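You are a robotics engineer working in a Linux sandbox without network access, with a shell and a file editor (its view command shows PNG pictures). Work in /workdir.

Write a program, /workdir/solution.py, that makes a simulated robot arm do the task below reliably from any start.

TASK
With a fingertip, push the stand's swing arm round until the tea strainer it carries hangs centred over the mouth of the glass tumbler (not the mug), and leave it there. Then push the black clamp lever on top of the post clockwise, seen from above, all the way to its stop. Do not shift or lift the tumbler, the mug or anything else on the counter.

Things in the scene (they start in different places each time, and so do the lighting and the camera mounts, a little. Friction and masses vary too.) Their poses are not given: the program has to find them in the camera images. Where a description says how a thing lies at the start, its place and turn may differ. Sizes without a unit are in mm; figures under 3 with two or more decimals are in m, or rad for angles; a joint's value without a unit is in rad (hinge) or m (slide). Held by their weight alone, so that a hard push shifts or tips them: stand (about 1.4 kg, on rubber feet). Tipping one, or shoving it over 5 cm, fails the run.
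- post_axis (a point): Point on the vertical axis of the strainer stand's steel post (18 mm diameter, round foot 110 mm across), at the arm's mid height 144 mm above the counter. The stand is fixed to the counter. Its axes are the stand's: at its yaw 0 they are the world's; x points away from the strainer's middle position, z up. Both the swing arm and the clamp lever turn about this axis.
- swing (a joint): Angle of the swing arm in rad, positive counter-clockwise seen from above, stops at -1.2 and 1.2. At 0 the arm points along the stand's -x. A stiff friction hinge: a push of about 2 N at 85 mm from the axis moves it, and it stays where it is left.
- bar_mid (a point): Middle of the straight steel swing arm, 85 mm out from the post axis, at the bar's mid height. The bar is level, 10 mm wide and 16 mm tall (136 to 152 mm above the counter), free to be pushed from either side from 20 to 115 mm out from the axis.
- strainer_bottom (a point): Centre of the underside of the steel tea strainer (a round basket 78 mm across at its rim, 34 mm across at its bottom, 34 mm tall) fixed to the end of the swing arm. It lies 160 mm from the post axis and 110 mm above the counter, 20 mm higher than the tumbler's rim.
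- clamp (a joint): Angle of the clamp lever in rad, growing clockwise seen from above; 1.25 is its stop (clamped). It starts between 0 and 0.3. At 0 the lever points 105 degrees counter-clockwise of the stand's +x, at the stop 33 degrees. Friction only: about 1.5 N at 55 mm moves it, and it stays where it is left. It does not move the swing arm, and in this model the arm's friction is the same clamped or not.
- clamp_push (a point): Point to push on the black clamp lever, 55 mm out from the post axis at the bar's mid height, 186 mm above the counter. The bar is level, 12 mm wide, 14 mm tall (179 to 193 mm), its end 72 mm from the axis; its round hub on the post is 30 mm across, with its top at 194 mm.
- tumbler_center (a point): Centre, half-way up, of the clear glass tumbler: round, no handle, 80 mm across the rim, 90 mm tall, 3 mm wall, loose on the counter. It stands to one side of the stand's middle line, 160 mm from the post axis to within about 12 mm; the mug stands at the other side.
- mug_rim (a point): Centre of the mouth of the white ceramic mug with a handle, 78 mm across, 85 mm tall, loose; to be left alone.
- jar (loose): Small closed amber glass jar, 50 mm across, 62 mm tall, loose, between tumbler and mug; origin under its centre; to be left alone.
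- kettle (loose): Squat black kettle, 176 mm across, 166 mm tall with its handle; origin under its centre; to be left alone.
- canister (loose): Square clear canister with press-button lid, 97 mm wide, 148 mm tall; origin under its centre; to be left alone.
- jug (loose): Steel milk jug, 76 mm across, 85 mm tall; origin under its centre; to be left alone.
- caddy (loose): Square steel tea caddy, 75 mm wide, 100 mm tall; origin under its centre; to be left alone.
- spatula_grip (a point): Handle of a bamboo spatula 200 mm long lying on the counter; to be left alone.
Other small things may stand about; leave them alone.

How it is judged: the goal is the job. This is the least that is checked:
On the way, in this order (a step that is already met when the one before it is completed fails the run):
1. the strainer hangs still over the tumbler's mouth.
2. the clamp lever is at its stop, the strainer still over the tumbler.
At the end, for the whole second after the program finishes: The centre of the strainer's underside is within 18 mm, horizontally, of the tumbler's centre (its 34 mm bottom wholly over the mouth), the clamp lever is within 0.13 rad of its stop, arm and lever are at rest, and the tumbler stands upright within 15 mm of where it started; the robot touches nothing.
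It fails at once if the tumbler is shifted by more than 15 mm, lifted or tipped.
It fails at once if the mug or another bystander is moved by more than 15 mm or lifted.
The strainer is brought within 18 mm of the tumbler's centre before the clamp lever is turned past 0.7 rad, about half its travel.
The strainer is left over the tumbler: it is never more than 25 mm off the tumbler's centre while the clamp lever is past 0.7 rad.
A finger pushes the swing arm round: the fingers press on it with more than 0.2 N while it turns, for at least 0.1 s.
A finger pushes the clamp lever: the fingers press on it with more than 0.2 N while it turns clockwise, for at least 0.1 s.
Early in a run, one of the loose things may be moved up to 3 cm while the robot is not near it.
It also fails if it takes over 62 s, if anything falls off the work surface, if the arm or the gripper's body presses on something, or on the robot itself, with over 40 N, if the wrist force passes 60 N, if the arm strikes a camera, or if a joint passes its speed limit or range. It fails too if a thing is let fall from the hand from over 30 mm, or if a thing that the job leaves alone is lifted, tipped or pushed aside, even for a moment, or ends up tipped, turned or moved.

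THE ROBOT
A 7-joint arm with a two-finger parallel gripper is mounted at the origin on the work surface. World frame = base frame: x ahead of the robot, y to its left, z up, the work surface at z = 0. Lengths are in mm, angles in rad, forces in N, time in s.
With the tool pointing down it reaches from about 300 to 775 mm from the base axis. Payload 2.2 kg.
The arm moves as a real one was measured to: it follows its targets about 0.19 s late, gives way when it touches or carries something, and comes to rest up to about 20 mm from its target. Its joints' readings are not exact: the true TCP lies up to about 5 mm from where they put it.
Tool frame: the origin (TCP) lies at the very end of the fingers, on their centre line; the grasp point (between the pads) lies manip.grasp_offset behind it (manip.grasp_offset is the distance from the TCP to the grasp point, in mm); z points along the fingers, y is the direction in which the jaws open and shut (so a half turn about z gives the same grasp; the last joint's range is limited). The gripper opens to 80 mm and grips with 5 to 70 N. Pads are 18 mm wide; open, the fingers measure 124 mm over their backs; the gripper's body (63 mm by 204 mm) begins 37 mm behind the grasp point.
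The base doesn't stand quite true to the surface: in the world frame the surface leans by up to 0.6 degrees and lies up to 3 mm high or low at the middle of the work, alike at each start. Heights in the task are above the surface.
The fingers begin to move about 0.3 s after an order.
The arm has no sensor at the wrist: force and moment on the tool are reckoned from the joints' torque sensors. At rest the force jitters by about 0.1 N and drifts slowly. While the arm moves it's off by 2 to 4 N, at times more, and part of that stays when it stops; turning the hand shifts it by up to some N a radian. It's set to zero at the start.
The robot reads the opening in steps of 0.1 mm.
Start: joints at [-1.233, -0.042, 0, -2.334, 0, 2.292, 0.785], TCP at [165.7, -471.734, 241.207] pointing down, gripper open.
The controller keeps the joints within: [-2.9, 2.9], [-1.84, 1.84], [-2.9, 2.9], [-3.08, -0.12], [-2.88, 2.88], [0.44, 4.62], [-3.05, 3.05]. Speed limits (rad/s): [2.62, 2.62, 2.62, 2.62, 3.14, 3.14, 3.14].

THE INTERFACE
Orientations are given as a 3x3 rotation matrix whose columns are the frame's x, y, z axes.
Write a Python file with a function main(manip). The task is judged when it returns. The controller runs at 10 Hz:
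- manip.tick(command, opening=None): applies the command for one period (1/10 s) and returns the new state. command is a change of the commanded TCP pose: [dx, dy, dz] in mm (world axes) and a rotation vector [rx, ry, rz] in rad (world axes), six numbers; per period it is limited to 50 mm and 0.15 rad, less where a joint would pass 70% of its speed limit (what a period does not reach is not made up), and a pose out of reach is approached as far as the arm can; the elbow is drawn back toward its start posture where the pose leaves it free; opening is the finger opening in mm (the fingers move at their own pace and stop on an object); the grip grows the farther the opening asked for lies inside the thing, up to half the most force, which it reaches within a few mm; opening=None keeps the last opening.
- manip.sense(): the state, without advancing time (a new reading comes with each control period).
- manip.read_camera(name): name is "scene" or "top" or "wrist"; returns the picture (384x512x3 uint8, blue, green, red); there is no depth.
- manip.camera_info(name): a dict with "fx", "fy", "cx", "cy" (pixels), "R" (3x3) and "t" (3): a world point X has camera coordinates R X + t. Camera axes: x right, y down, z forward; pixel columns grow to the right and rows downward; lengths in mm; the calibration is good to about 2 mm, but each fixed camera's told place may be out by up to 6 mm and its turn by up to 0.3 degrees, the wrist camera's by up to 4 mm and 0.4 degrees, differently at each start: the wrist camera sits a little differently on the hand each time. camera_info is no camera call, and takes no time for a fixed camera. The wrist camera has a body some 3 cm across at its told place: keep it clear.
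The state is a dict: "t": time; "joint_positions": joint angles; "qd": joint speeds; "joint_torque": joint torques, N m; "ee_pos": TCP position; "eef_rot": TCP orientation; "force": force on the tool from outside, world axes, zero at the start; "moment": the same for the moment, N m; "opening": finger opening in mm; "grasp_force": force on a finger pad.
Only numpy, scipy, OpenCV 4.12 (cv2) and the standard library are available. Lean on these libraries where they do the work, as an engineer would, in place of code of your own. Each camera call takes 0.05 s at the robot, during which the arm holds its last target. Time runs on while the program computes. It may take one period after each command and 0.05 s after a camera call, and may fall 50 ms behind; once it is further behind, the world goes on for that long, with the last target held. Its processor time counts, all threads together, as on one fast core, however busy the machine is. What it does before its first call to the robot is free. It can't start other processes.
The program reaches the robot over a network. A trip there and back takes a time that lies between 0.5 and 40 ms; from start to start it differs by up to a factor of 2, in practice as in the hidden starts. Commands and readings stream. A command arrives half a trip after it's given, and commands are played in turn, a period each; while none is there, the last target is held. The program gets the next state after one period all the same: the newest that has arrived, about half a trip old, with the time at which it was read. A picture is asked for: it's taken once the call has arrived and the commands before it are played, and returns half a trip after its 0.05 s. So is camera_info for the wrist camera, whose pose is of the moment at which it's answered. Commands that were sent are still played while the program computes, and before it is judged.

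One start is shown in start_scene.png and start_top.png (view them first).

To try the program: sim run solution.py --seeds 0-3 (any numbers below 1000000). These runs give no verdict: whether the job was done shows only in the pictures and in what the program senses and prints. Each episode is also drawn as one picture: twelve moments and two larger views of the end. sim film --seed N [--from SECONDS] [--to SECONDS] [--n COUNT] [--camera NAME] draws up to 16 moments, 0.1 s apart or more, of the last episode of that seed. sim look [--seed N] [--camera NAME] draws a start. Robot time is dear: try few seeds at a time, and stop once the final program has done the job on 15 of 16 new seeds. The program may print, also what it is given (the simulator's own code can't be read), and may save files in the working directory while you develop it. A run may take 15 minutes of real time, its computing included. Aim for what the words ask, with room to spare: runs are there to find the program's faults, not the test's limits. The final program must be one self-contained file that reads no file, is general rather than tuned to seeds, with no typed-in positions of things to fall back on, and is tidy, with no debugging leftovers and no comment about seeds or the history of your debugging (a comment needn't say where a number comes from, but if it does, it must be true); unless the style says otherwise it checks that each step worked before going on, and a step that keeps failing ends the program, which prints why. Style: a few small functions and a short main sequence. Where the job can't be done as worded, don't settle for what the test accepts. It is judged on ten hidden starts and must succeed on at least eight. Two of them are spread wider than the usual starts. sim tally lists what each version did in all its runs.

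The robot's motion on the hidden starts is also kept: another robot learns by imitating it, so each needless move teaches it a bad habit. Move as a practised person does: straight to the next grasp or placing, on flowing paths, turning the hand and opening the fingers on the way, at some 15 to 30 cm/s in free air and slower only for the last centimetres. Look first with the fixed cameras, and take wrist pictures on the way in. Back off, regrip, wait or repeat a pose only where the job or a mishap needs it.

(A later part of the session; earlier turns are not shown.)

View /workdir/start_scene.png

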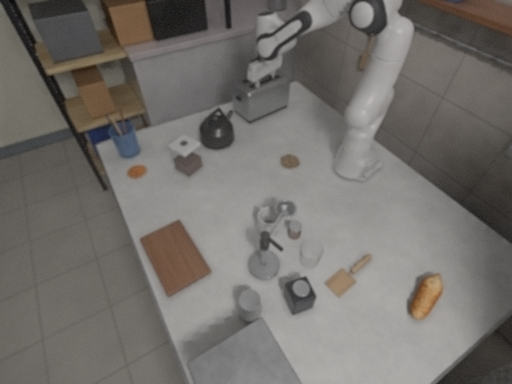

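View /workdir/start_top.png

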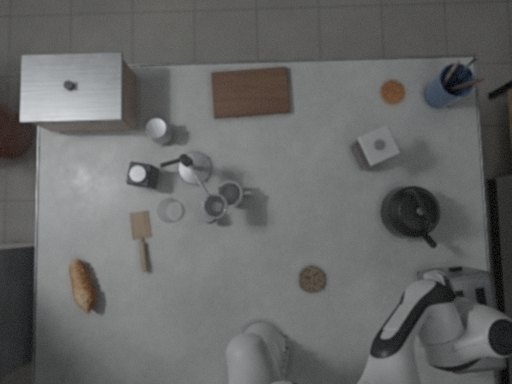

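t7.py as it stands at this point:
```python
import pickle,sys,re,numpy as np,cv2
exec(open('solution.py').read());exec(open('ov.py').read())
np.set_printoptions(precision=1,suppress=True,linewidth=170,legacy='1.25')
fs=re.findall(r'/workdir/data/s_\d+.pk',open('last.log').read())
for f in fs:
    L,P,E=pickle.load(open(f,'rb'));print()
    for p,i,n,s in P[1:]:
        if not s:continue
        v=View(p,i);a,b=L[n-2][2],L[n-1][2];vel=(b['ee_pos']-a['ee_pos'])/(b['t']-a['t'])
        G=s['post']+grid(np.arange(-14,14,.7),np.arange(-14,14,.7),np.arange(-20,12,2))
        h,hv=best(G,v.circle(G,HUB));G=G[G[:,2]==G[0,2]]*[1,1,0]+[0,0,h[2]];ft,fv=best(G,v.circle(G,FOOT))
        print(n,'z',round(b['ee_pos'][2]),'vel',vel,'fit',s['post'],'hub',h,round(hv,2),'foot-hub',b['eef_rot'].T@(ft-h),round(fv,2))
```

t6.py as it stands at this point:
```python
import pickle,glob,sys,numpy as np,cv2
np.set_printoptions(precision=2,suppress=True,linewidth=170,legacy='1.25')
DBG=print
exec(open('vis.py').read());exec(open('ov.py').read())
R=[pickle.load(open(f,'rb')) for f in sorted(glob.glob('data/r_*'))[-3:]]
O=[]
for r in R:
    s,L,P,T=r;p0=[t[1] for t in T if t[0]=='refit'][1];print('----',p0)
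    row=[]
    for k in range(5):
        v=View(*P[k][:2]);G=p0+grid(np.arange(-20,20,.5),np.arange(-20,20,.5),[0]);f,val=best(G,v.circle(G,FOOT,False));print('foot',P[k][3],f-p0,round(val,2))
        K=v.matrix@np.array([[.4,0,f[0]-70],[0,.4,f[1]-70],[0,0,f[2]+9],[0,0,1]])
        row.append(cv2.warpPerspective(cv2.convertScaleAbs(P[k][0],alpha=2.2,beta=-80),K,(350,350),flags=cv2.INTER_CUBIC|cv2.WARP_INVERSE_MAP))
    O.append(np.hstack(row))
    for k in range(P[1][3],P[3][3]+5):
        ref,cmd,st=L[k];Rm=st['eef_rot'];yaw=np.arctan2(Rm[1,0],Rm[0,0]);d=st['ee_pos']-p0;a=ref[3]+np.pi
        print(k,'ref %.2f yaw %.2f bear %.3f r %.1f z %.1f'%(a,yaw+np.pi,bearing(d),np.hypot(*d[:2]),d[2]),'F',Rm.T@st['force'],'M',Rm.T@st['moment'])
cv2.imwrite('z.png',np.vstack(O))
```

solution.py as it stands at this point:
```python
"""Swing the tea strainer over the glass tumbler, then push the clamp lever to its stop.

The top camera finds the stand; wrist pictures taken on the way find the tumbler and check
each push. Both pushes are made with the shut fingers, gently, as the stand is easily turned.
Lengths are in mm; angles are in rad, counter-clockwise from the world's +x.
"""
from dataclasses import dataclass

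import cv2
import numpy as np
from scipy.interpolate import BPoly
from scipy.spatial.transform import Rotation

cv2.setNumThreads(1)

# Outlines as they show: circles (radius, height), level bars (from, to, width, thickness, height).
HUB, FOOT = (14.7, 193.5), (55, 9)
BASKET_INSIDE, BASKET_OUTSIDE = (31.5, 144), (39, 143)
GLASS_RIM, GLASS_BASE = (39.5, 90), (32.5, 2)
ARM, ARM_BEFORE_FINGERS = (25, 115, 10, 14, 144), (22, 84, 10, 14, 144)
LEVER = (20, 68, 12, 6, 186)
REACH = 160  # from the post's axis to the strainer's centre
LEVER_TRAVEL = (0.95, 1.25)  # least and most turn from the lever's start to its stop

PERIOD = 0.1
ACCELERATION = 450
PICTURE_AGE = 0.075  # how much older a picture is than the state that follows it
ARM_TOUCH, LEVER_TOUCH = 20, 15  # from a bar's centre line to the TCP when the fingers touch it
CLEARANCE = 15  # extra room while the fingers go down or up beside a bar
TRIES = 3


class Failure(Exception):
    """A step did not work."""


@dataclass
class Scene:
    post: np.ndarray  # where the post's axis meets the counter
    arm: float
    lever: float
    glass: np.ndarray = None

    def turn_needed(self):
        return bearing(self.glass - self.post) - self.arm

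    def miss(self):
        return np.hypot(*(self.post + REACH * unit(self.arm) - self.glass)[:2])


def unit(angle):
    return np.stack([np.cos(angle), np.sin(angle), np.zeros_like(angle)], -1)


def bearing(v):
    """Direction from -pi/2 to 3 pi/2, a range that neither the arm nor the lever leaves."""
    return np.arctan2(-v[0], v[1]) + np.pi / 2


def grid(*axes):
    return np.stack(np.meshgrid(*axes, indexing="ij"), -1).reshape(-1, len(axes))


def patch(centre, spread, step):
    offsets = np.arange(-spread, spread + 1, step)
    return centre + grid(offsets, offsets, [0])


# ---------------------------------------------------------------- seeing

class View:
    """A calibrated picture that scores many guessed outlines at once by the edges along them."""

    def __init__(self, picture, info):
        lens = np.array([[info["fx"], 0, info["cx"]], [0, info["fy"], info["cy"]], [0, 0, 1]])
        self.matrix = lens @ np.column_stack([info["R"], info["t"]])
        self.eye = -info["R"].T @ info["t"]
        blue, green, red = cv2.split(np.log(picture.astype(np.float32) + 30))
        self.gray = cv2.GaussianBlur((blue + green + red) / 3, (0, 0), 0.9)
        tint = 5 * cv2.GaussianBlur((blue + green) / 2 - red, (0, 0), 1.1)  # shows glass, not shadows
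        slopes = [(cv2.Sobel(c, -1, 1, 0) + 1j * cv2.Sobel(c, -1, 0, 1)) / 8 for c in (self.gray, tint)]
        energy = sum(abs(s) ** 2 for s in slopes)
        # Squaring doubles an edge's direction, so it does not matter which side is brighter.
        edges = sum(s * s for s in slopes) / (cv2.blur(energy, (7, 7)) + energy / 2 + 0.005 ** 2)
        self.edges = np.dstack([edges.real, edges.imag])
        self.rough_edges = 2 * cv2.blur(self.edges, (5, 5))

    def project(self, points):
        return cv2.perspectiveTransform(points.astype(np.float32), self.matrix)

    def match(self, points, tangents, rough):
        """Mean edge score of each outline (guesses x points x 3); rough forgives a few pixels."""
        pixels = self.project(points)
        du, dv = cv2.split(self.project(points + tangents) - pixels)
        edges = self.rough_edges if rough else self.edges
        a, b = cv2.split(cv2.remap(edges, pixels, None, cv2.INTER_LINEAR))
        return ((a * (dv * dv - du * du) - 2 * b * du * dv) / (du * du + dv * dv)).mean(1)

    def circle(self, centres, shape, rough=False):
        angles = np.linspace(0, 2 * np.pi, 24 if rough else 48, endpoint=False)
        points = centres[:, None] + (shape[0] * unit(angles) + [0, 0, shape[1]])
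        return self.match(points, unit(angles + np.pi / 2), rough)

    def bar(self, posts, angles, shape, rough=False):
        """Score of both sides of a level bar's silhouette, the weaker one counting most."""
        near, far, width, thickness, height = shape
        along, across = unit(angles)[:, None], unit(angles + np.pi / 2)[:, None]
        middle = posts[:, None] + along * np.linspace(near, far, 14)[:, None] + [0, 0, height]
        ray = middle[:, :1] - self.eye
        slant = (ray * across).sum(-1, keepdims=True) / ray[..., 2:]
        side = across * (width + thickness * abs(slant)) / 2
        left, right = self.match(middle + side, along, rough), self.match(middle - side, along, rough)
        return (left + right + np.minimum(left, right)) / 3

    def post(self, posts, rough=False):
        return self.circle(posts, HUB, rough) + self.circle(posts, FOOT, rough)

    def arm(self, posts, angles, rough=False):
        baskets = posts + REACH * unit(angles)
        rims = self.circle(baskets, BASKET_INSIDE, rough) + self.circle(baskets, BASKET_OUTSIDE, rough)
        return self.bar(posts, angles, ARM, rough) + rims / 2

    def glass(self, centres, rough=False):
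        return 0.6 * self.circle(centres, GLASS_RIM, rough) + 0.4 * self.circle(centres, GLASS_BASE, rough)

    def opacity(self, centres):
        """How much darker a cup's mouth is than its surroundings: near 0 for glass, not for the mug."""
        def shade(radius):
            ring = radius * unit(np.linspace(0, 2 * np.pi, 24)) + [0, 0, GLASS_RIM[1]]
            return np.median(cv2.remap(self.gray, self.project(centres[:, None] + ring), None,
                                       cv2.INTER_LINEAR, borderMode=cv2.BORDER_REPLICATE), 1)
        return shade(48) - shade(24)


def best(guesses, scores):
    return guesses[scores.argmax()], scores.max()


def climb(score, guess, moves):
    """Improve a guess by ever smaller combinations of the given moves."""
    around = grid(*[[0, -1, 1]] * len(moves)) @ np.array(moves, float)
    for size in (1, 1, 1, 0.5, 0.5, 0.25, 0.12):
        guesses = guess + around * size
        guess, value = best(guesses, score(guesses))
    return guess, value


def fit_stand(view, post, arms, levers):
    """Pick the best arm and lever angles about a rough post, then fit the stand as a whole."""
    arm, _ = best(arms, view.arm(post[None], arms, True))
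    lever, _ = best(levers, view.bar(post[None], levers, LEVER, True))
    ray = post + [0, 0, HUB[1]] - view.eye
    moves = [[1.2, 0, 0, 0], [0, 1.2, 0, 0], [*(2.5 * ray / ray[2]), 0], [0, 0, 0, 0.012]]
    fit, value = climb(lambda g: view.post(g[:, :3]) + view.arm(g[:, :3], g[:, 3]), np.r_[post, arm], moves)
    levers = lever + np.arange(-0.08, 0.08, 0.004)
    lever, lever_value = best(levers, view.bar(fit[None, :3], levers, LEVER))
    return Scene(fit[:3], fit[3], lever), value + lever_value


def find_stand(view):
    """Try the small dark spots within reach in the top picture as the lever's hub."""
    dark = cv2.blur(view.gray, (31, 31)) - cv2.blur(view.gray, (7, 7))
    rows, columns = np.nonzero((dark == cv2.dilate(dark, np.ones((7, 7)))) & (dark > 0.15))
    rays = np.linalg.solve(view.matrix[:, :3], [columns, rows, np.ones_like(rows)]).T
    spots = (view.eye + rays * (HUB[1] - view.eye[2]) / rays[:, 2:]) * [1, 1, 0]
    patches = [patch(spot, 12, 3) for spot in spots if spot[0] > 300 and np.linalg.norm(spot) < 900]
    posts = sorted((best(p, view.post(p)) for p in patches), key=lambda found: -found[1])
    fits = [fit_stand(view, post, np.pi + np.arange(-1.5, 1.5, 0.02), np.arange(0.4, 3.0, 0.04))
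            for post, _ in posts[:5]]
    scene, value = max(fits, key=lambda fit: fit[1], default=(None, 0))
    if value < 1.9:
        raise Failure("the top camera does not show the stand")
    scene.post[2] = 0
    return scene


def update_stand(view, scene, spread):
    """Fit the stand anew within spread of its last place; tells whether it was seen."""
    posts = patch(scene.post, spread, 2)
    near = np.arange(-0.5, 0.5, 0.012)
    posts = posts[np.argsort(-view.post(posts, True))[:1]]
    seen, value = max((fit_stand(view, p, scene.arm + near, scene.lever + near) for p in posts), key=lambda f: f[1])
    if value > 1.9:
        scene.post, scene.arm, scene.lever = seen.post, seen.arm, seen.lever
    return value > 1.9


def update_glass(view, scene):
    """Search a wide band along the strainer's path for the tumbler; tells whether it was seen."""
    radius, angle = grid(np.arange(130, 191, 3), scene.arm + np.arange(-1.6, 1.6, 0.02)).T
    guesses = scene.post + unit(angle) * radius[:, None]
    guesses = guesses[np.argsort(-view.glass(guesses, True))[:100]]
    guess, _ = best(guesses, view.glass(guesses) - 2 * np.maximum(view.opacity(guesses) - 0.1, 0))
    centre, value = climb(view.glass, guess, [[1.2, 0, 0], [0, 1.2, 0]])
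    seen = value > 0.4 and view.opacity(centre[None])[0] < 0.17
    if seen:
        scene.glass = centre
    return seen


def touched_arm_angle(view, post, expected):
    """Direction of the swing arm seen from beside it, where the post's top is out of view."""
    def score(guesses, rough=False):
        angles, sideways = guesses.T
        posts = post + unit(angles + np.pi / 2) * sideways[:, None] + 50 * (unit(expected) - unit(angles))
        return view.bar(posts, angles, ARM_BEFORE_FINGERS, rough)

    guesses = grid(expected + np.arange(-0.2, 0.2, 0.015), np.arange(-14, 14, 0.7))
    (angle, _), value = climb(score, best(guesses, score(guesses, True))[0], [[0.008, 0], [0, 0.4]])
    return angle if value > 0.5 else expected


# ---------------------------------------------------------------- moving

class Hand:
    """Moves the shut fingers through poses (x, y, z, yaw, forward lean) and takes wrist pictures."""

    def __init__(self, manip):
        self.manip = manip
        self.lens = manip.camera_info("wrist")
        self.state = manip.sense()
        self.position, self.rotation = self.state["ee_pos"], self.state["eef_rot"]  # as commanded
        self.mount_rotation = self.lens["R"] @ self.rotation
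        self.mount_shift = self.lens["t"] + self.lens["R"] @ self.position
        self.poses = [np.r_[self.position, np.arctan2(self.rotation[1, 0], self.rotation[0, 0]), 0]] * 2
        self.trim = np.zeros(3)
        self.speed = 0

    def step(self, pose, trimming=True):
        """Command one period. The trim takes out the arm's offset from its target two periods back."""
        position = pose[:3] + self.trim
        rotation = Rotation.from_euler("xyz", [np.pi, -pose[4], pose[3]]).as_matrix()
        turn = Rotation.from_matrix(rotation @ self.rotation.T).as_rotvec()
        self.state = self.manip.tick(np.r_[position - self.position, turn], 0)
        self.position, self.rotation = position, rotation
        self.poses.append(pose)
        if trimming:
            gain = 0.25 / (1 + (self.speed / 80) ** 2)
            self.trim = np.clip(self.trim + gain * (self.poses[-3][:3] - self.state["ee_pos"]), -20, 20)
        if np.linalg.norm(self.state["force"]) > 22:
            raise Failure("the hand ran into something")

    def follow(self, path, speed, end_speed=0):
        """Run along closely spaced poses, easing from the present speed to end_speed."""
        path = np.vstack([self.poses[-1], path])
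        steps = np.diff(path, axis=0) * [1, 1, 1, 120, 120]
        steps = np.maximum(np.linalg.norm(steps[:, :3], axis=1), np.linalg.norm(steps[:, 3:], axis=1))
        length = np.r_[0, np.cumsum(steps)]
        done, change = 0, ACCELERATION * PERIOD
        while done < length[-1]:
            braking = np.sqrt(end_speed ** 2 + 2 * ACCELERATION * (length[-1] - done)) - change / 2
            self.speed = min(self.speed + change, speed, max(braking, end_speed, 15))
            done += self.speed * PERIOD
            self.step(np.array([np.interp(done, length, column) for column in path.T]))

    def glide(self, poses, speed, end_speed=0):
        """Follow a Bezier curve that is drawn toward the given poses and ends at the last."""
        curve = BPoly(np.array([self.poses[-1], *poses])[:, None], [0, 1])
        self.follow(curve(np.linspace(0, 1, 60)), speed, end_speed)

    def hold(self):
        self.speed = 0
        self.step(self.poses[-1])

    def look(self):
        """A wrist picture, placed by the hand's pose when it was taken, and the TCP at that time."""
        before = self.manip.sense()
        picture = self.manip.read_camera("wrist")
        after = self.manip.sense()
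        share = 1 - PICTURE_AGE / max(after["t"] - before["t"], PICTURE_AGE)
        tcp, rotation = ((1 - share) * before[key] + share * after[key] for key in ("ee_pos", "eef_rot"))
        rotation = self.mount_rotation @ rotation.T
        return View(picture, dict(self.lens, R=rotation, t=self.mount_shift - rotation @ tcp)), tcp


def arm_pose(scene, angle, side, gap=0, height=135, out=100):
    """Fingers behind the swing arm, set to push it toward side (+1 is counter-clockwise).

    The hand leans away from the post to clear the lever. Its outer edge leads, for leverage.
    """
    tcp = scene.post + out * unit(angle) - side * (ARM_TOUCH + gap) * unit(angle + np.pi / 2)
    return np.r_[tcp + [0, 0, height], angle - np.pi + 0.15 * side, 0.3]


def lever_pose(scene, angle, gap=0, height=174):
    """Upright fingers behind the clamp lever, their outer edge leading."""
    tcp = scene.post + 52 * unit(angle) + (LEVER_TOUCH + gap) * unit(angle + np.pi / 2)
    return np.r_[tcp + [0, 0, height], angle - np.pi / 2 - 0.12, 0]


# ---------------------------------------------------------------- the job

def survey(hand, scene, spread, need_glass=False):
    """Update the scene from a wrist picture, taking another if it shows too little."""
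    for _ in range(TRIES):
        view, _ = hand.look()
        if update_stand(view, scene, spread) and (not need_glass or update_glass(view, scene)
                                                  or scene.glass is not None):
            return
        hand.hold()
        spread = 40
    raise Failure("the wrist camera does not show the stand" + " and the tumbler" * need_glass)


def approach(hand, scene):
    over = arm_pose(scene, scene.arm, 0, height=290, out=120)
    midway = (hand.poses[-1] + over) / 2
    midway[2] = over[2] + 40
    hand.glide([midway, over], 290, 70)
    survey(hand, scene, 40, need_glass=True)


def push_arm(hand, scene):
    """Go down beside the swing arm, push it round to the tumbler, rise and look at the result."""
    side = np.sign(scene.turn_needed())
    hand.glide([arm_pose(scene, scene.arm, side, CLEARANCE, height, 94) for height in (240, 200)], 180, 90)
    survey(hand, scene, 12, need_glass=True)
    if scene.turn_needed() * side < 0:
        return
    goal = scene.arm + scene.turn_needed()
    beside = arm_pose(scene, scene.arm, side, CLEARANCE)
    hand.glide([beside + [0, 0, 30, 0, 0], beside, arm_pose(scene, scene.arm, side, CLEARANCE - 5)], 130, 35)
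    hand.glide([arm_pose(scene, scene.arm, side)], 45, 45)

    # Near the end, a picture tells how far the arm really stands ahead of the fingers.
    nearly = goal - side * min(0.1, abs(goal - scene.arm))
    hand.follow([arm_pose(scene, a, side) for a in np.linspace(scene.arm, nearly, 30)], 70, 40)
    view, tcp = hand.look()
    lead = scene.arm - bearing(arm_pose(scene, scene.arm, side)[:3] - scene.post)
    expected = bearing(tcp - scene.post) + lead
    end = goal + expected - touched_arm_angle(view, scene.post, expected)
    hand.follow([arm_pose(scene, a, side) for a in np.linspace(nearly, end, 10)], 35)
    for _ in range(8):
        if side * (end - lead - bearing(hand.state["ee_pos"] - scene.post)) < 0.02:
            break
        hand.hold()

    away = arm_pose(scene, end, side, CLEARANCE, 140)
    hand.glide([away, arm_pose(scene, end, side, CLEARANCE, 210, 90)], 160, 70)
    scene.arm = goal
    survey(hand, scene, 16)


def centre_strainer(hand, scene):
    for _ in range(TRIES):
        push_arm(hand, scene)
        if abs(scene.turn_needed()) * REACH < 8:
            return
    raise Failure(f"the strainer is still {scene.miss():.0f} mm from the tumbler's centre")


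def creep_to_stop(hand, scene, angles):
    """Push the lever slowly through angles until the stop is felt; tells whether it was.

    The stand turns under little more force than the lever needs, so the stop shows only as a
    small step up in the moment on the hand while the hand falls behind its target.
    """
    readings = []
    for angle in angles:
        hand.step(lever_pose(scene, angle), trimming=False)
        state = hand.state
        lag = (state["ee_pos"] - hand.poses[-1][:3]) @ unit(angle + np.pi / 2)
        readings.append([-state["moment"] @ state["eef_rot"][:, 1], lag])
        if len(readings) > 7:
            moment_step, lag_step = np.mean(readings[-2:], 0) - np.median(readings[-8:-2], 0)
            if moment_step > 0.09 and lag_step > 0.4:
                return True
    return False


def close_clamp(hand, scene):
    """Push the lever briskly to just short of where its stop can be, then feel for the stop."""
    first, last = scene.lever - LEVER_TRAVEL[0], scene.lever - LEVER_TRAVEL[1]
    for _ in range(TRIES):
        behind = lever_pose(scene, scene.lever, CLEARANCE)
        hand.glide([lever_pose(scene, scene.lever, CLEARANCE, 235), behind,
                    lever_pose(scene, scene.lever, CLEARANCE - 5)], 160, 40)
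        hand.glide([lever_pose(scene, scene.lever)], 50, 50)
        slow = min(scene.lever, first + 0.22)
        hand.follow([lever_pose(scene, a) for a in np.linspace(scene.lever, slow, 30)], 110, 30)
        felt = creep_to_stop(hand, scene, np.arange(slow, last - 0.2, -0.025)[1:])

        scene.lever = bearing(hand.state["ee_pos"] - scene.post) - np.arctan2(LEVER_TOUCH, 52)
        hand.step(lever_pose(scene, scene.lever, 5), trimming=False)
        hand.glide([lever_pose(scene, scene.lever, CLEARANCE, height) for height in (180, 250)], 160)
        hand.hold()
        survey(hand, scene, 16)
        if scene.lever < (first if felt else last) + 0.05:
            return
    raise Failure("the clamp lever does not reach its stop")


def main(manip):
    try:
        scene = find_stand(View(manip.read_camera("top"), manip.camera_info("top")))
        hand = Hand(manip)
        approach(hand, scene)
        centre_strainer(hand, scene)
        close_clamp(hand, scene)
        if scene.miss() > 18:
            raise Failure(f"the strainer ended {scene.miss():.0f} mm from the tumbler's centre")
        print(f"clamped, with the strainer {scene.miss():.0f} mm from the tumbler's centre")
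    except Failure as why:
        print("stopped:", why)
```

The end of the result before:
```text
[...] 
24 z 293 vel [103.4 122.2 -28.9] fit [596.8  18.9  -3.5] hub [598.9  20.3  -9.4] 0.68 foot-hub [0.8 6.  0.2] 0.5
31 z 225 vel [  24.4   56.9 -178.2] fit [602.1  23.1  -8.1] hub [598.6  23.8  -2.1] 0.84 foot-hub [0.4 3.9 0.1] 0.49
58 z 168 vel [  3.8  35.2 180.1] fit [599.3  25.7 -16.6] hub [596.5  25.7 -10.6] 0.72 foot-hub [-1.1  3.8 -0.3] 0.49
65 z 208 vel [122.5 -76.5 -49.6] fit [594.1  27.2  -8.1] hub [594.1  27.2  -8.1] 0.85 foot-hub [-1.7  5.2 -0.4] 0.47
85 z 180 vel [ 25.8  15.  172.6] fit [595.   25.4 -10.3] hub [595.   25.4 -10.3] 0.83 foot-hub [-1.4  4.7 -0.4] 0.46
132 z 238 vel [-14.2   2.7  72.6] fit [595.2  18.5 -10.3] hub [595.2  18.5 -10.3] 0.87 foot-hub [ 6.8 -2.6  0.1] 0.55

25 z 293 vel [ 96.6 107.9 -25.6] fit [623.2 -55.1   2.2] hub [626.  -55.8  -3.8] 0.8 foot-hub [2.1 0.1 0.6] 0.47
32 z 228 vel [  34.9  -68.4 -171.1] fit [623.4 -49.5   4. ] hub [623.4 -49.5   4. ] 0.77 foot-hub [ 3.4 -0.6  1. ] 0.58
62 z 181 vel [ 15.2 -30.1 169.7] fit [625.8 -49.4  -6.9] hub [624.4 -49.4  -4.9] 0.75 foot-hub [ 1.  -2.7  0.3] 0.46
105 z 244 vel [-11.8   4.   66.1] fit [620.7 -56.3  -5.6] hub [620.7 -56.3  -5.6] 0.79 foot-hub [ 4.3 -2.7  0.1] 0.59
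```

```bash
cd /workdir; cat solution.py > ex4.py; cat >> ex4.py <<'E'

np.set_printoptions(precision=1,suppress=True,linewidth=170,legacy='1.25')
def main(m):
    scene = find_stand(View(m.read_camera("top"), m.camera_info("top")))
    h = Hand(m); approach(h, scene); out=[]
    def shot(info):
        t0=h.state['t'];b=m.sense();p=m.read_camera('wrist');a=m.sense()
        i=m.camera_info('wrist') if info else None;c=m.sense()
        out.append((t0,b,p,a,i,c,prev[0]))
    prev=[None];_s=h.step
    def st(*a,**k):prev[0]=h.state;_s(*a,**k)
    h.step=st
    P=lambda z:arm_pose(scene,scene.arm,0,height=z,out=105)
    for z0,z1 in ((250,215),(250,290)):
        h.glide([P(z0-(15 if z1<z0 else -25))],150,150);shot(z1>z0);h.glide([P(z1-(15 if z1<z0 else 0))],150)
        for _ in range(6):h.hold()
        shot(False)
    for t0,b,p,a,i,c,pr in out:
        R=h.mount_rotation@b['eef_rot'].T;v=View(p,dict(h.lens,R=R,t=h.mount_shift-R@b['ee_pos']));update_stand(v,scene,16)
        print(t0,b['t'],a['t'],c['t'],'vel',(b['ee_pos']-pr['ee_pos'])/(b['t']-pr['t']),'after',a['ee_pos']-b['ee_pos'],'info',None if i is None else -i['R'].T@i['t']-v.eye,'post',scene.post)
E
sim run ex4.py --seeds 6-7 | grep -v drawn
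```

```text
seed 6: ran (7.66 s, 0.13 s of it while the program computed)
  peaks (forces smoothed over 0.04 s; joint_speed as a share of its limit): {'wrist_N': 1.16, 'joint_speed': 0.21}
  printed:
    3.2417 3.2417 3.325 3.325 vel [  45.5  -25.8 -137.1] after [  3.1  -1.6 -12.2] info None post [624.  -51.7   4.7]
    4.425 4.425 4.5083 4.5083 vel [-0.1  0.3 -0.4] after [-0.  -0.1 -0. ] info None post [624.9 -51.    0.6]
    5.2083 5.2083 5.2833 5.3083 vel [ -1.3  -1.2 172.9] after [-0.3 -0.  12.5] info [-1.   0.3 16.2] post [625.4 -52.4  -5.6]
    6.2083 6.2083 6.2833 6.2833 vel [-1.3  1.1  3.6] after [-0.1  0.   0.3] info None post [625.6 -53.6  -0.9]
seed 7: ran (7.68 s, 0.13 s of it while the program computed)
  peaks (forces smoothed over 0.04 s; joint_speed as a share of its limit): {'wrist_N': 1.12, 'joint_speed': 0.2}
  printed:
    3.3167 3.3167 3.3833 3.3833 vel [  42.5   10.3 -142. ] after [ 2.4  0.8 -9.9] info None post [653.8  31.2   1.2]
    4.4833 4.4833 4.55 4.55 vel [-0.3  0.2 -1. ] after [ 0. -0. -0.] info None post [653.8  31.2   1.2]
    5.25 5.25 5.325 5.3417 vel [  1.    0.4 172.5] after [-0.3 -0.  12. ] info [-1.   0.1 14.5] post [655.2  31.6  -7.8]
    6.2417 6.2417 6.3083 6.3083 vel [-1.9  1.6  4.9] after [-0.1  0.1  0.4] info None post [656.   30.5  -7.2]
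2 run
```

```bash
cd /workdir; cat > t8.py <<'E'
import pickle,sys,re,numpy as np,cv2
exec(open('solution.py').read())
np.set_printoptions(precision=2,suppress=True,linewidth=170,legacy='1.25')
fs=re.findall(r'/workdir/data/s_\d+.pk',open('last.log').read())
for i in map(int,sys.argv[1].split(',')):
    L,P,E=pickle.load(open(fs[i],'rb'));print();p0=P[2][3]['post']
    for k in range(P[2][2]+4,P[4][2]-3):
        ref,cmd,st,_=L[k];Rm=st['eef_rot'];yaw=np.arctan2(Rm[1,0],Rm[0,0]);d=st['ee_pos']-p0;a=ref[3]+np.pi
        print(k,'ref %.2f yaw %.2f bear %.3f r %.1f z %.1f'%(a,yaw+np.pi,bearing(d),np.hypot(*d[:2]),d[2]),'F',Rm.T@st['force'],'M',Rm.T@st['moment'],'trim',cmd-ref[:3])
E
python3 t8.py 0,3; cat > t9.py <<'E'
import pickle,sys,re,numpy as np,cv2
np.set_printoptions(precision=2,suppress=True,linewidth=200,legacy='1.25')
exec(open('solution.py').read())
fs=re.findall(r'/workdir/data/s_\d+.pk',open('last.log').read())
for f in fs:
    L,P,E=pickle.load(open(f,'rb'));S=[l for l in L[:E[0][0]] if l[3]]
    print('M  ',' '.join('%4d'%(-100*l[2]['moment']@l[2]['eef_rot'][:,1]) for l in S))
    print('lag',' '.join('%4.1f'%((l[2]['ee_pos']-l[0][:3])@unit(l[0][3]+np.pi+.12)) for l in S))
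E
python3 t9.py
```

```text

34 ref 3.14 yaw 3.15 bear 2.660 r 100.8 z 164.1 F [-2.1   0.15  0.04] M [ 0.02 -0.59  0.04] trim [ 4.15  1.21 -0.48]
35 ref 3.14 yaw 3.16 bear 2.670 r 100.9 z 151.4 F [-2.24  0.05  0.4 ] M [ 0.04 -0.6   0.03] trim [ 3.72  1.41 -1.09]
36 ref 3.14 yaw 3.15 bear 2.684 r 101.1 z 140.3 F [-1.07 -0.69  1.05] M [ 0.09 -0.54 -0.01] trim [ 2.97  1.82 -2.2 ]
37 ref 3.14 yaw 3.15 bear 2.703 r 101.2 z 133.2 F [-2.16 -0.51 -0.25] M [ 0.06 -0.55  0.02] trim [ 2.31  2.15 -2.78]
38 ref 3.14 yaw 3.14 bear 2.719 r 100.5 z 131.3 F [-2.63 -2.39 -3.29] M [ 0.35 -0.73  0.02] trim [ 1.77  2.43 -2.45]
39 ref 3.20 yaw 3.14 bear 2.726 r 100.3 z 131.3 F [-2.95 -2.76 -3.24] M [ 0.39 -0.8   0.04] trim [ 1.11  2.2  -1.75]
40 ref 3.26 yaw 3.16 bear 2.736 r 100.0 z 131.3 F [-3.51 -2.99 -3.96] M [ 0.44 -0.85  0.08] trim [ 0.53  1.49 -1.23]
41 ref 3.32 yaw 3.20 bear 2.770 r 99.5 z 131.3 F [-3.93 -3.54 -4.24] M [ 0.53 -0.94  0.08] trim [-0.04  0.8  -0.7 ]
42 ref 3.38 yaw 3.25 bear 2.840 r 98.7 z 131.4 F [-3.02 -3.3  -3.65] M [ 0.52 -0.89  0.04] trim [-0.75 -0.23 -0.17]
43 ref 3.44 yaw 3.31 bear 2.936 r 98.5 z 131.3 F [-0.58 -3.04 -0.14] M [ 0.41 -0.28 -0.05] trim [-1.47 -1.1   0.34]
44 ref 3.49 yaw 3.37 bear 3.026 r 99.3 z 131.1 F [-0.14 -3.59 -0.15] M [ 0.42 -0.26 -0.08] trim [-2.04 -1.49  0.85]
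45 ref 3.55 yaw 3.43 bear 3.102 r 100.2 z 131.2 F [-0.45 -3.6   0.27] M [ 0.43 -0.28 -0.09] trim [-2.43 -1.5   1.41]
46 ref 3.61 yaw 3.49 bear 3.163 r 101.4 z 131.3 F [-1.4  -3.12  1.99] M [ 0.43 -0.4  -0.05] trim [-2.66 -1.29  1.95]
47 ref 3.67 yaw 3.55 bear 3.209 r 102.5 z 131.4 F [ 0.31 -2.07  2.13] M [ 0.39 -0.34 -0.01] trim [-2.75 -1.05  2.47]
48 ref 3.71 yaw 3.60 bear 3.248 r 103.5 z 131.9 F [-0.23 -3.18  3.58] M [ 0.49 -0.43 -0.06] trim [-2.68 -0.97  2.97]
49 ref 3.74 yaw 3.69 bear 3.324 r 105.1 z 133.4 F [-1.03 -2.48  3.3 ] M [ 0.42 -0.52 -0.05] trim [-2.4  -1.2   3.49]
50 ref 3.77 yaw 3.71 bear 3.351 r 105.6 z 134.2 F [-0.84 -2.31  2.96] M [ 0.38 -0.54 -0.02] trim [-1.77 -1.03  3.82]
51 ref 3.80 yaw 3.74 bear 3.368 r 106.0 z 134.8 F [-0.54 -2.62  3.28] M [ 0.44 -0.55 -0.01] trim [-0.97 -1.18  3.98]
52 ref 3.81 yaw 3.76 bear 3.388 r 106.2 z 135.7 F [-0.6  -2.13  3.23] M [ 0.42 -0.58 -0.  ] trim [-0.01 -1.57  4.03]
53 ref 3.81 yaw 3.79 bear 3.414 r 106.2 z 136.7 F [-0.55 -1.74  2.83] M [ 0.38 -0.57  0.  ] trim [ 1.22 -2.19  3.87]
54 ref 3.81 yaw 3.80 bear 3.441 r 105.8 z 137.3 F [-1.07 -1.8   3.13] M [ 0.38 -0.62 -0.  ] trim [ 2.53 -2.86  3.44]
55 ref 3.81 yaw 3.80 bear 3.461 r 105.4 z 137.3 F [-1.33 -2.03  2.4 ] M [ 0.4  -0.68  0.  ] trim [ 3.65 -3.2   2.85]
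56 ref 3.81 yaw 3.80 bear 3.478 r 104.8 z 137.2 F [-1.37 -2.68  1.27] M [ 0.44 -0.71 -0.02] trim [ 4.5  -3.07  2.28]
57 ref 3.81 yaw 3.80 bear 3.486 r 104.5 z 137.2 F [-1.97 -2.76  1.02] M [ 0.41 -0.85 -0.02] trim [ 4.94 -2.68  1.87]
58 ref 3.81 yaw 3.80 bear 3.478 r 103.3 z 137.6 F [-1.88 -0.6   1.57] M [ 0.08 -0.66 -0.  ] trim [ 5.13 -2.37  1.62]
59 ref 3.81 yaw 3.81 bear 3.454 r 99.8 z 140.3 F [-2.23 -0.26  2.79] M [ 0.07 -0.72  0.03] trim [ 5.08 -2.06  1.61]

36 ref 2.76 yaw 2.77 bear 3.283 r 101.1 z 165.1 F [-2.76  0.83 -0.89] M [-0.14 -0.94  0.31] trim [ 4.86  1.74 -0.07]
37 ref 2.76 yaw 2.77 bear 3.264 r 101.4 z 152.5 F [-1.87  1.18 -0.91] M [-0.27 -0.85  0.13] trim [ 4.42  1.98 -0.65]
38 ref 2.76 yaw 2.77 bear 3.242 r 102.3 z 141.0 F [-1.09  1.59 -0.27] M [-0.28 -0.71 -0.02] trim [ 3.64  2.34 -1.69]
39 ref 2.76 yaw 2.77 bear 3.212 r 103.0 z 133.3 F [-1.72  2.36 -0.47] M [-0.42 -0.81 -0.01] trim [ 3.09  2.64 -2.27]
40 ref 2.76 yaw 2.77 bear 3.170 r 103.1 z 130.2 F [-1.72  2.91  0.17] M [-0.4  -0.7  -0.09] trim [ 2.82  2.8  -1.95]
41 ref 2.70 yaw 2.77 bear 3.123 r 102.7 z 129.9 F [-1.58  3.69  0.61] M [-0.38 -0.57 -0.21] trim [ 2.8   2.98 -1.04]
42 ref 2.64 yaw 2.76 bear 3.098 r 102.3 z 129.9 F [-2.45  5.74 -0.13] M [-0.79 -0.81 -0.19] trim [ 2.88  3.06 -0.32]
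43 ref 2.59 yaw 2.71 bear 3.062 r 102.2 z 129.6 F [-2.87  6.1  -0.62] M [-0.78 -0.83 -0.19] trim [2.91 2.91 0.41]
44 ref 2.53 yaw 2.66 bear 3.002 r 102.2 z 129.6 F [-2.63  5.1  -0.02] M [-0.71 -0.77 -0.02] trim [2.96 3.08 1.17]
45 ref 2.47 yaw 2.60 bear 2.936 r 102.3 z 130.1 F [-1.58  4.87  1.89] M [-0.67 -0.55 -0.1 ] trim [3.01 3.22 1.94]
46 ref 2.41 yaw 2.54 bear 2.872 r 102.6 z 131.0 F [-2.07  5.17  0.69] M [-0.84 -0.74 -0.09] trim [3.07 3.24 2.64]
47 ref 2.35 yaw 2.49 bear 2.811 r 103.1 z 132.4 F [-1.17  4.95  2.01] M [-0.65 -0.5  -0.18] trim [3.14 3.17 3.2 ]
48 ref 2.30 yaw 2.43 bear 2.756 r 103.8 z 134.1 F [-1.29  5.38  1.78] M [-0.71 -0.49 -0.22] trim [3.27 3.05 3.57]
49 ref 2.27 yaw 2.34 bear 2.665 r 104.6 z 137.1 F [-1.94  3.95  0.08] M [-0.73 -0.73 -0.04] trim [3.52 2.9  3.72]
50 ref 2.24 yaw 2.32 bear 2.639 r 104.4 z 137.4 F [-1.84  4.58 -0.75] M [-0.87 -0.86 -0.16] trim [3.67 1.99 3.29]
51 ref 2.21 yaw 2.29 bear 2.626 r 104.4 z 137.2 F [-1.32  5.25 -1.75] M [-0.89 -0.8  -0.38] trim [4.01 1.53 2.77]
52 ref 2.20 yaw 2.27 bear 2.607 r 104.4 z 137.2 F [-1.25  4.32 -1.22] M [-0.73 -0.76 -0.28] trim [4.49 1.37 2.32]
53 ref 2.20 yaw 2.24 bear 2.582 r 104.3 z 137.3 F [-1.95  4.99 -1.56] M [-0.84 -0.88 -0.3 ] trim [5.19 1.39 1.78]
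54 ref 2.20 yaw 2.23 bear 2.560 r 103.9 z 137.1 F [-1.75  4.06 -1.56] M [-0.65 -0.79 -0.24] trim [5.94 1.51 1.23]
55 ref 2.20 yaw 2.23 bear 2.548 r 103.0 z 136.8 F [-2.35  4.12 -1.32] M [-0.63 -0.86 -0.15] trim [6.47 1.47 0.69]
56 ref 2.20 yaw 2.23 bear 2.553 r 101.8 z 136.6 F [-2.34  2.21 -0.66] M [-0.35 -0.86  0.02] trim [6.62 1.34 0.34]
57 ref 2.20 yaw 2.22 bear 2.570 r 99.6 z 137.3 F [-1.98  0.73 -0.43] M [-0.1  -0.77  0.19] trim [6.62 1.38 0.17]
58 ref 2.20 yaw 2.21 bear 2.589 r 96.7 z 139.6 F [-2.75  0.14  0.88] M [ 0.07 -0.83  0.37] trim [6.4  1.39 0.18]
M     27   37   34   35   32   35   42   42   42   44   43   40   58   58
lag  3.8  1.8  0.8  0.4  0.5  0.6  0.6  0.7  0.7  0.7  0.7  0.7  1.2  2.3
M     56   53   45   50   48   55   58   67   68   73   74   83   75   69   75   71   83   88
lag  2.7  1.6  1.3  1.4  1.6  1.7  1.7  1.7  1.8  1.9  2.0  2.1  2.1  2.2  2.3  2.4  2.5  2.7
M     57   78  107   90   84   49   53   69   54   54   60   55  109   88
lag  5.2  3.1  2.0  1.5  1.3  1.2  1.3  1.3  1.2  1.2  1.1  1.1  1.3  2.3
M     70   76   61   54   34   20   16   20   28   22   27   40
lag  4.1  2.5  1.8  1.6  1.7  1.8  2.0  2.1  2.2  2.3  2.4  2.6
```

```bash
cd /workdir; python3 - <<'E'
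s=open('solution.py').read()
s=s.replace("PICTURE_AGE = 0.075","PICTURE_AGE = 0.05")
a=s.index("def fit_stand(");b=s.index("def find_stand(")
s=s[:a]+'''def fit_stand(view, post, arms, levers):
    """Pick the best arm and lever angles about a rough post, then fit the stand's upper part."""
    arm, _ = best(arms, view.arm(post[None], arms, True))
    lever, _ = best(levers, view.bar(post[None], levers, LEVER, True))
    fit, value = climb(
        lambda g: view.circle(g[:, :3], HUB) + view.arm(g[:, :3], g[:, 3]) + view.bar(g[:, :3], g[:, 4], LEVER),
        np.r_[post, arm, lever], np.diag([0.8, 0.8, 0, 0.01, 0.015]) + np.outer([0, 0, 1, 0, 0], np.r_[2 * view.ray(post, HUB), 0, 0]))
    return Scene(fit[:3], fit[3], fit[4]), value


'''+s[b:]
s=s.replace('''    def match(''','''    def ray(self, centre, shape):
        """Shift per mm of height that leaves a circle's centre where it is in the picture."""
        ray = centre + [0, 0, shape[1]] - self.eye
        return ray / ray[2]

    def match(''')
a=s.index("def update_stand(");b=s.index("def update_glass(")
s=s[:a]+'''def update_stand(view, scene, spread):
    """Fit the stand anew within spread of its last place; tells whether it was seen."""
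    posts = patch(scene.post, spread, 1.5)
    post, _ = best(posts, view.circle(posts, HUB, True) + view.circle(posts, FOOT, True) / 2)
    posts = np.vstack([patch(post + depth * view.ray(post, HUB), 3, 1) for depth in range(-8, 9, 2)])
    post, _ = best(posts, view.circle(posts, HUB))
    near = np.arange(-0.5, 0.5, 0.012)
    seen, value = fit_stand(view, post, scene.arm + near, scene.lever + near)
    if value > 1.5:
        scene.post, scene.arm, scene.lever = seen.post, seen.arm, seen.lever
    return value > 1.5


def grain_scores(view, scene, directions):
    """How strongly the brushed grain of the stand's foot runs along each direction."""
    size, pixel = 160, 0.8
    corner = scene.post + [-size * pixel / 2, -size * pixel / 2, FOOT[1]]
    to_picture = view.matrix @ np.vstack([np.column_stack([np.eye(3)[:, :2] * pixel, corner]), [0, 0, 1]])
    foot = cv2.warpPerspective(view.sharp, to_picture, (size, size), flags=cv2.INTER_CUBIC | cv2.WARP_INVERSE_MAP)

    def on_foot(offset):
        ray = scene.post + offset - view.eye
        return np.round((view.eye + ray * (corner[2] - view.eye[2]) / ray[2] - corner)[:2] / pixel).astype(int)

    mask = cv2.circle(np.zeros_like(foot), (size // 2, size // 2), round(48 / pixel), 1, -1)
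    for height, start, end, width in ((HUB[1], FOOT[1], 0, 26), (ARM[4], ARM[4], REACH * unit(scene.arm), 20),
                                      (LEVER[4], LEVER[4], 75 * unit(scene.lever), 22), (HUB[1], 130, 0, 38)):
        scale = (view.eye[2] - corner[2]) / (view.eye[2] - corner[2] - (height + start) / 2 + FOOT[1])
        cv2.line(mask, on_foot([0, 0, start]), on_foot(end + np.array([0, 0, height])), 0, round(width * scale / pixel))
    detail = foot - cv2.GaussianBlur(foot, (0, 0), 2)
    detail /= np.sqrt(cv2.GaussianBlur(detail ** 2, (0, 0), 3)) + 1e-3
    GR.append(detail*cv2.GaussianBlur(mask, (0, 0), 2))
    power = abs(np.fft.fftshift(np.fft.fft2(detail * cv2.GaussianBlur(mask, (0, 0), 2), (256, 256)))) ** 2
    spokes = 128 + unit(directions + np.pi / 2)[:, None, :2] * np.arange(25, 90)[:, None]
    return cv2.remap(power.astype(np.float32), spokes.astype(np.float32), None, cv2.INTER_LINEAR).mean(1)


'''+s[b:]
s=s.replace("        self.gray = cv2.GaussianBlur((blue + green + red) / 3, (0, 0), 0.9)","        self.sharp = (blue + green + red) / 3\n        self.gray = cv2.GaussianBlur(self.sharp, (0, 0), 0.9)")
open('solution.py','w').write(s)
E
cat > t10.py <<'E'
import pickle,sys,re,glob,numpy as np,cv2,time
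exec(open('solution.py').read());GR=[]
np.set_printoptions(precision=1,suppress=True,linewidth=170,legacy='1.25')
A=np.arange(-1.57,1.57,.005)
def gr(p,i,s,sp=16):
    v=View(p,i);t=time.time();ok=update_stand(v,s,sp);t=time.time()-t;g=grain_scores(v,s,A);a=A[g.argmax()]
    return '%d z%5.1f lv %.3f y%6.3f c%6.3f snr%5.1f'%(ok,s.post[2],s.lever,a,a+np.radians(105)-s.lever,g.max()/np.median(g))
for f in sorted(glob.glob('data/h_*')):
    im,ci,I=pickle.load(open(f,'rb'));s=find_stand(View(im,ci));print(' | '.join(gr(i[1],i[2],s,40) for i in I))
n0=len(GR)
for f in sorted(glob.glob('data/s_*')):
    L,P,E=pickle.load(open(f,'rb'));print(' | '.join(gr(P[k][0],P[k][1],Scene(**P[k][3])) for k in (1,2,4,-1)))
for f in sorted(glob.glob('data/r_*')):
    s,L,P,T=pickle.load(open(f,'rb'));R=[t for t in T if t[0]=='refit'];o=[]
    for k,r in ((0,R[0]),(1,R[1]),(4,R[2]),(6,(0,R[2][1],R[2][2]-.2,R[2][3]-1.3))):o.append(gr(P[k][0],P[k][1],Scene(*r[1:4])))
    print(' | '.join(o))
G=[np.clip(128+g*50,0,255).astype(np.uint8) for g in GR[n0:]]
cv2.imwrite('z.png',cv2.resize(np.vstack([np.hstack(G[k::4]) for k in range(4)]),None,fx=1.5,fy=1.5))
E
python3 t10.py
```

View /workdir/z.png

```text
1 z -1.3 lv 1.529 y-0.290 c 0.013 snr  8.6 | 1 z -7.5 lv 1.527 y-0.295 c 0.010 snr  9.5
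1 z -4.0 lv 1.454 y-0.185 c 0.193 snr  4.6 | 1 z -4.0 lv 1.444 y-0.205 c 0.184 snr  9.2
1 z -9.0 lv 1.630 y 0.535 c 0.737 snr  1.8 | 1 z  1.0 lv 1.620 y-0.195 c 0.017 snr  4.2
1 z -1.3 lv 1.719 y 0.065 c 0.178 snr  2.4 | 1 z -0.8 lv 1.710 y 0.075 c 0.198 snr  3.6
1 z -2.8 lv 2.051 y 0.530 c 0.311 snr  2.9 | 1 z-10.3 lv 2.050 y 0.510 c 0.293 snr  2.7
1 z -6.0 lv 1.896 y 0.245 c 0.181 snr 17.4 | 1 z-17.8 lv 1.893 y 0.235 c 0.174 snr 15.7
1 z -3.8 lv 1.656 y-0.070 c 0.106 snr 17.2 | 1 z -4.3 lv 1.648 y-0.080 c 0.105 snr 23.5
1 z -6.5 lv 2.128 y 0.280 c-0.015 snr  2.4 | 1 z -6.2 lv 2.116 y 0.280 c-0.004 snr  3.5
1 z -1.0 lv 1.446 y-0.290 c 0.097 snr  7.2 | 1 z -1.3 lv 1.445 y-0.295 c 0.093 snr  7.9
1 z-11.2 lv 1.562 y-0.000 c 0.270 snr 11.4 | 1 z-17.5 lv 1.550 y-0.000 c 0.283 snr 12.0
1 z  0.5 lv 1.885 y 0.285 c 0.233 snr 10.2 | 1 z  1.2 lv 1.877 y 0.280 c 0.236 snr 15.9
1 z -5.0 lv 1.218 y-0.330 c 0.284 snr  2.6 | 1 z -4.3 lv 1.207 y-0.360 c 0.266 snr  2.4
1 z  1.9 lv 1.495 y-0.075 c 0.263 snr  3.9 | 1 z  2.8 lv 1.506 y-0.080 c 0.247 snr  4.5 | 1 z -5.1 lv 1.509 y-0.050 c 0.274 snr  5.4 | 1 z -5.9 lv 0.536 y-0.075 c 1.221 snr  9.2
1 z-12.2 lv 2.029 y 0.355 c 0.159 snr  2.3 | 1 z -9.1 lv 2.056 y 0.410 c 0.186 snr  9.5 | 1 z-11.1 lv 2.034 y 0.390 c 0.189 snr  4.2 | 1 z-10.6 lv 0.988 y 0.350 c 1.195 snr  6.3
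1 z -4.9 lv 1.158 y-0.610 c 0.065 snr  2.4 | 1 z -4.7 lv 1.178 y-0.570 c 0.084 snr  3.9 | 1 z-10.8 lv 1.181 y-0.635 c 0.017 snr  2.7 | 1 z-12.1 lv 0.063 y-0.605 c 1.165 snr  8.9
1 z -0.3 lv 1.363 y-0.250 c 0.220 snr 11.9 | 1 z  3.5 lv 1.371 y-0.240 c 0.222 snr 10.8 | 1 z -8.6 lv 1.608 y-0.000 c 0.224 snr 49.7 | 1 z-11.4 lv 0.573 y-0.040 c 1.219 snr 25.9
1 z  0.0 lv 1.365 y-0.240 c 0.228 snr  9.7 | 1 z  0.4 lv 1.385 y-0.255 c 0.193 snr 11.7 | 1 z -2.8 lv 1.651 y 0.040 c 0.222 snr 10.0 | 1 z -7.8 lv 0.178 y-0.420 c 1.235 snr  8.9
1 z-11.5 lv 1.905 y 0.210 c 0.138 snr 18.1 | 1 z -5.1 lv 1.919 y 0.210 c 0.124 snr 57.3 | 1 z -7.1 lv 1.964 y 0.285 c 0.153 snr 15.9 | 1 z -7.6 lv 0.635 y 0.035 c 1.233 snr 31.5
1 z -1.2 lv 1.862 y 0.115 c 0.085 snr  7.1 | 1 z  0.4 lv 1.875 y 0.125 c 0.083 snr  5.6 | 1 z -2.5 lv 1.913 y 0.125 c 0.045 snr  6.0 | 1 z -7.5 lv 0.588 y-0.020 c 1.225 snr  6.9
```

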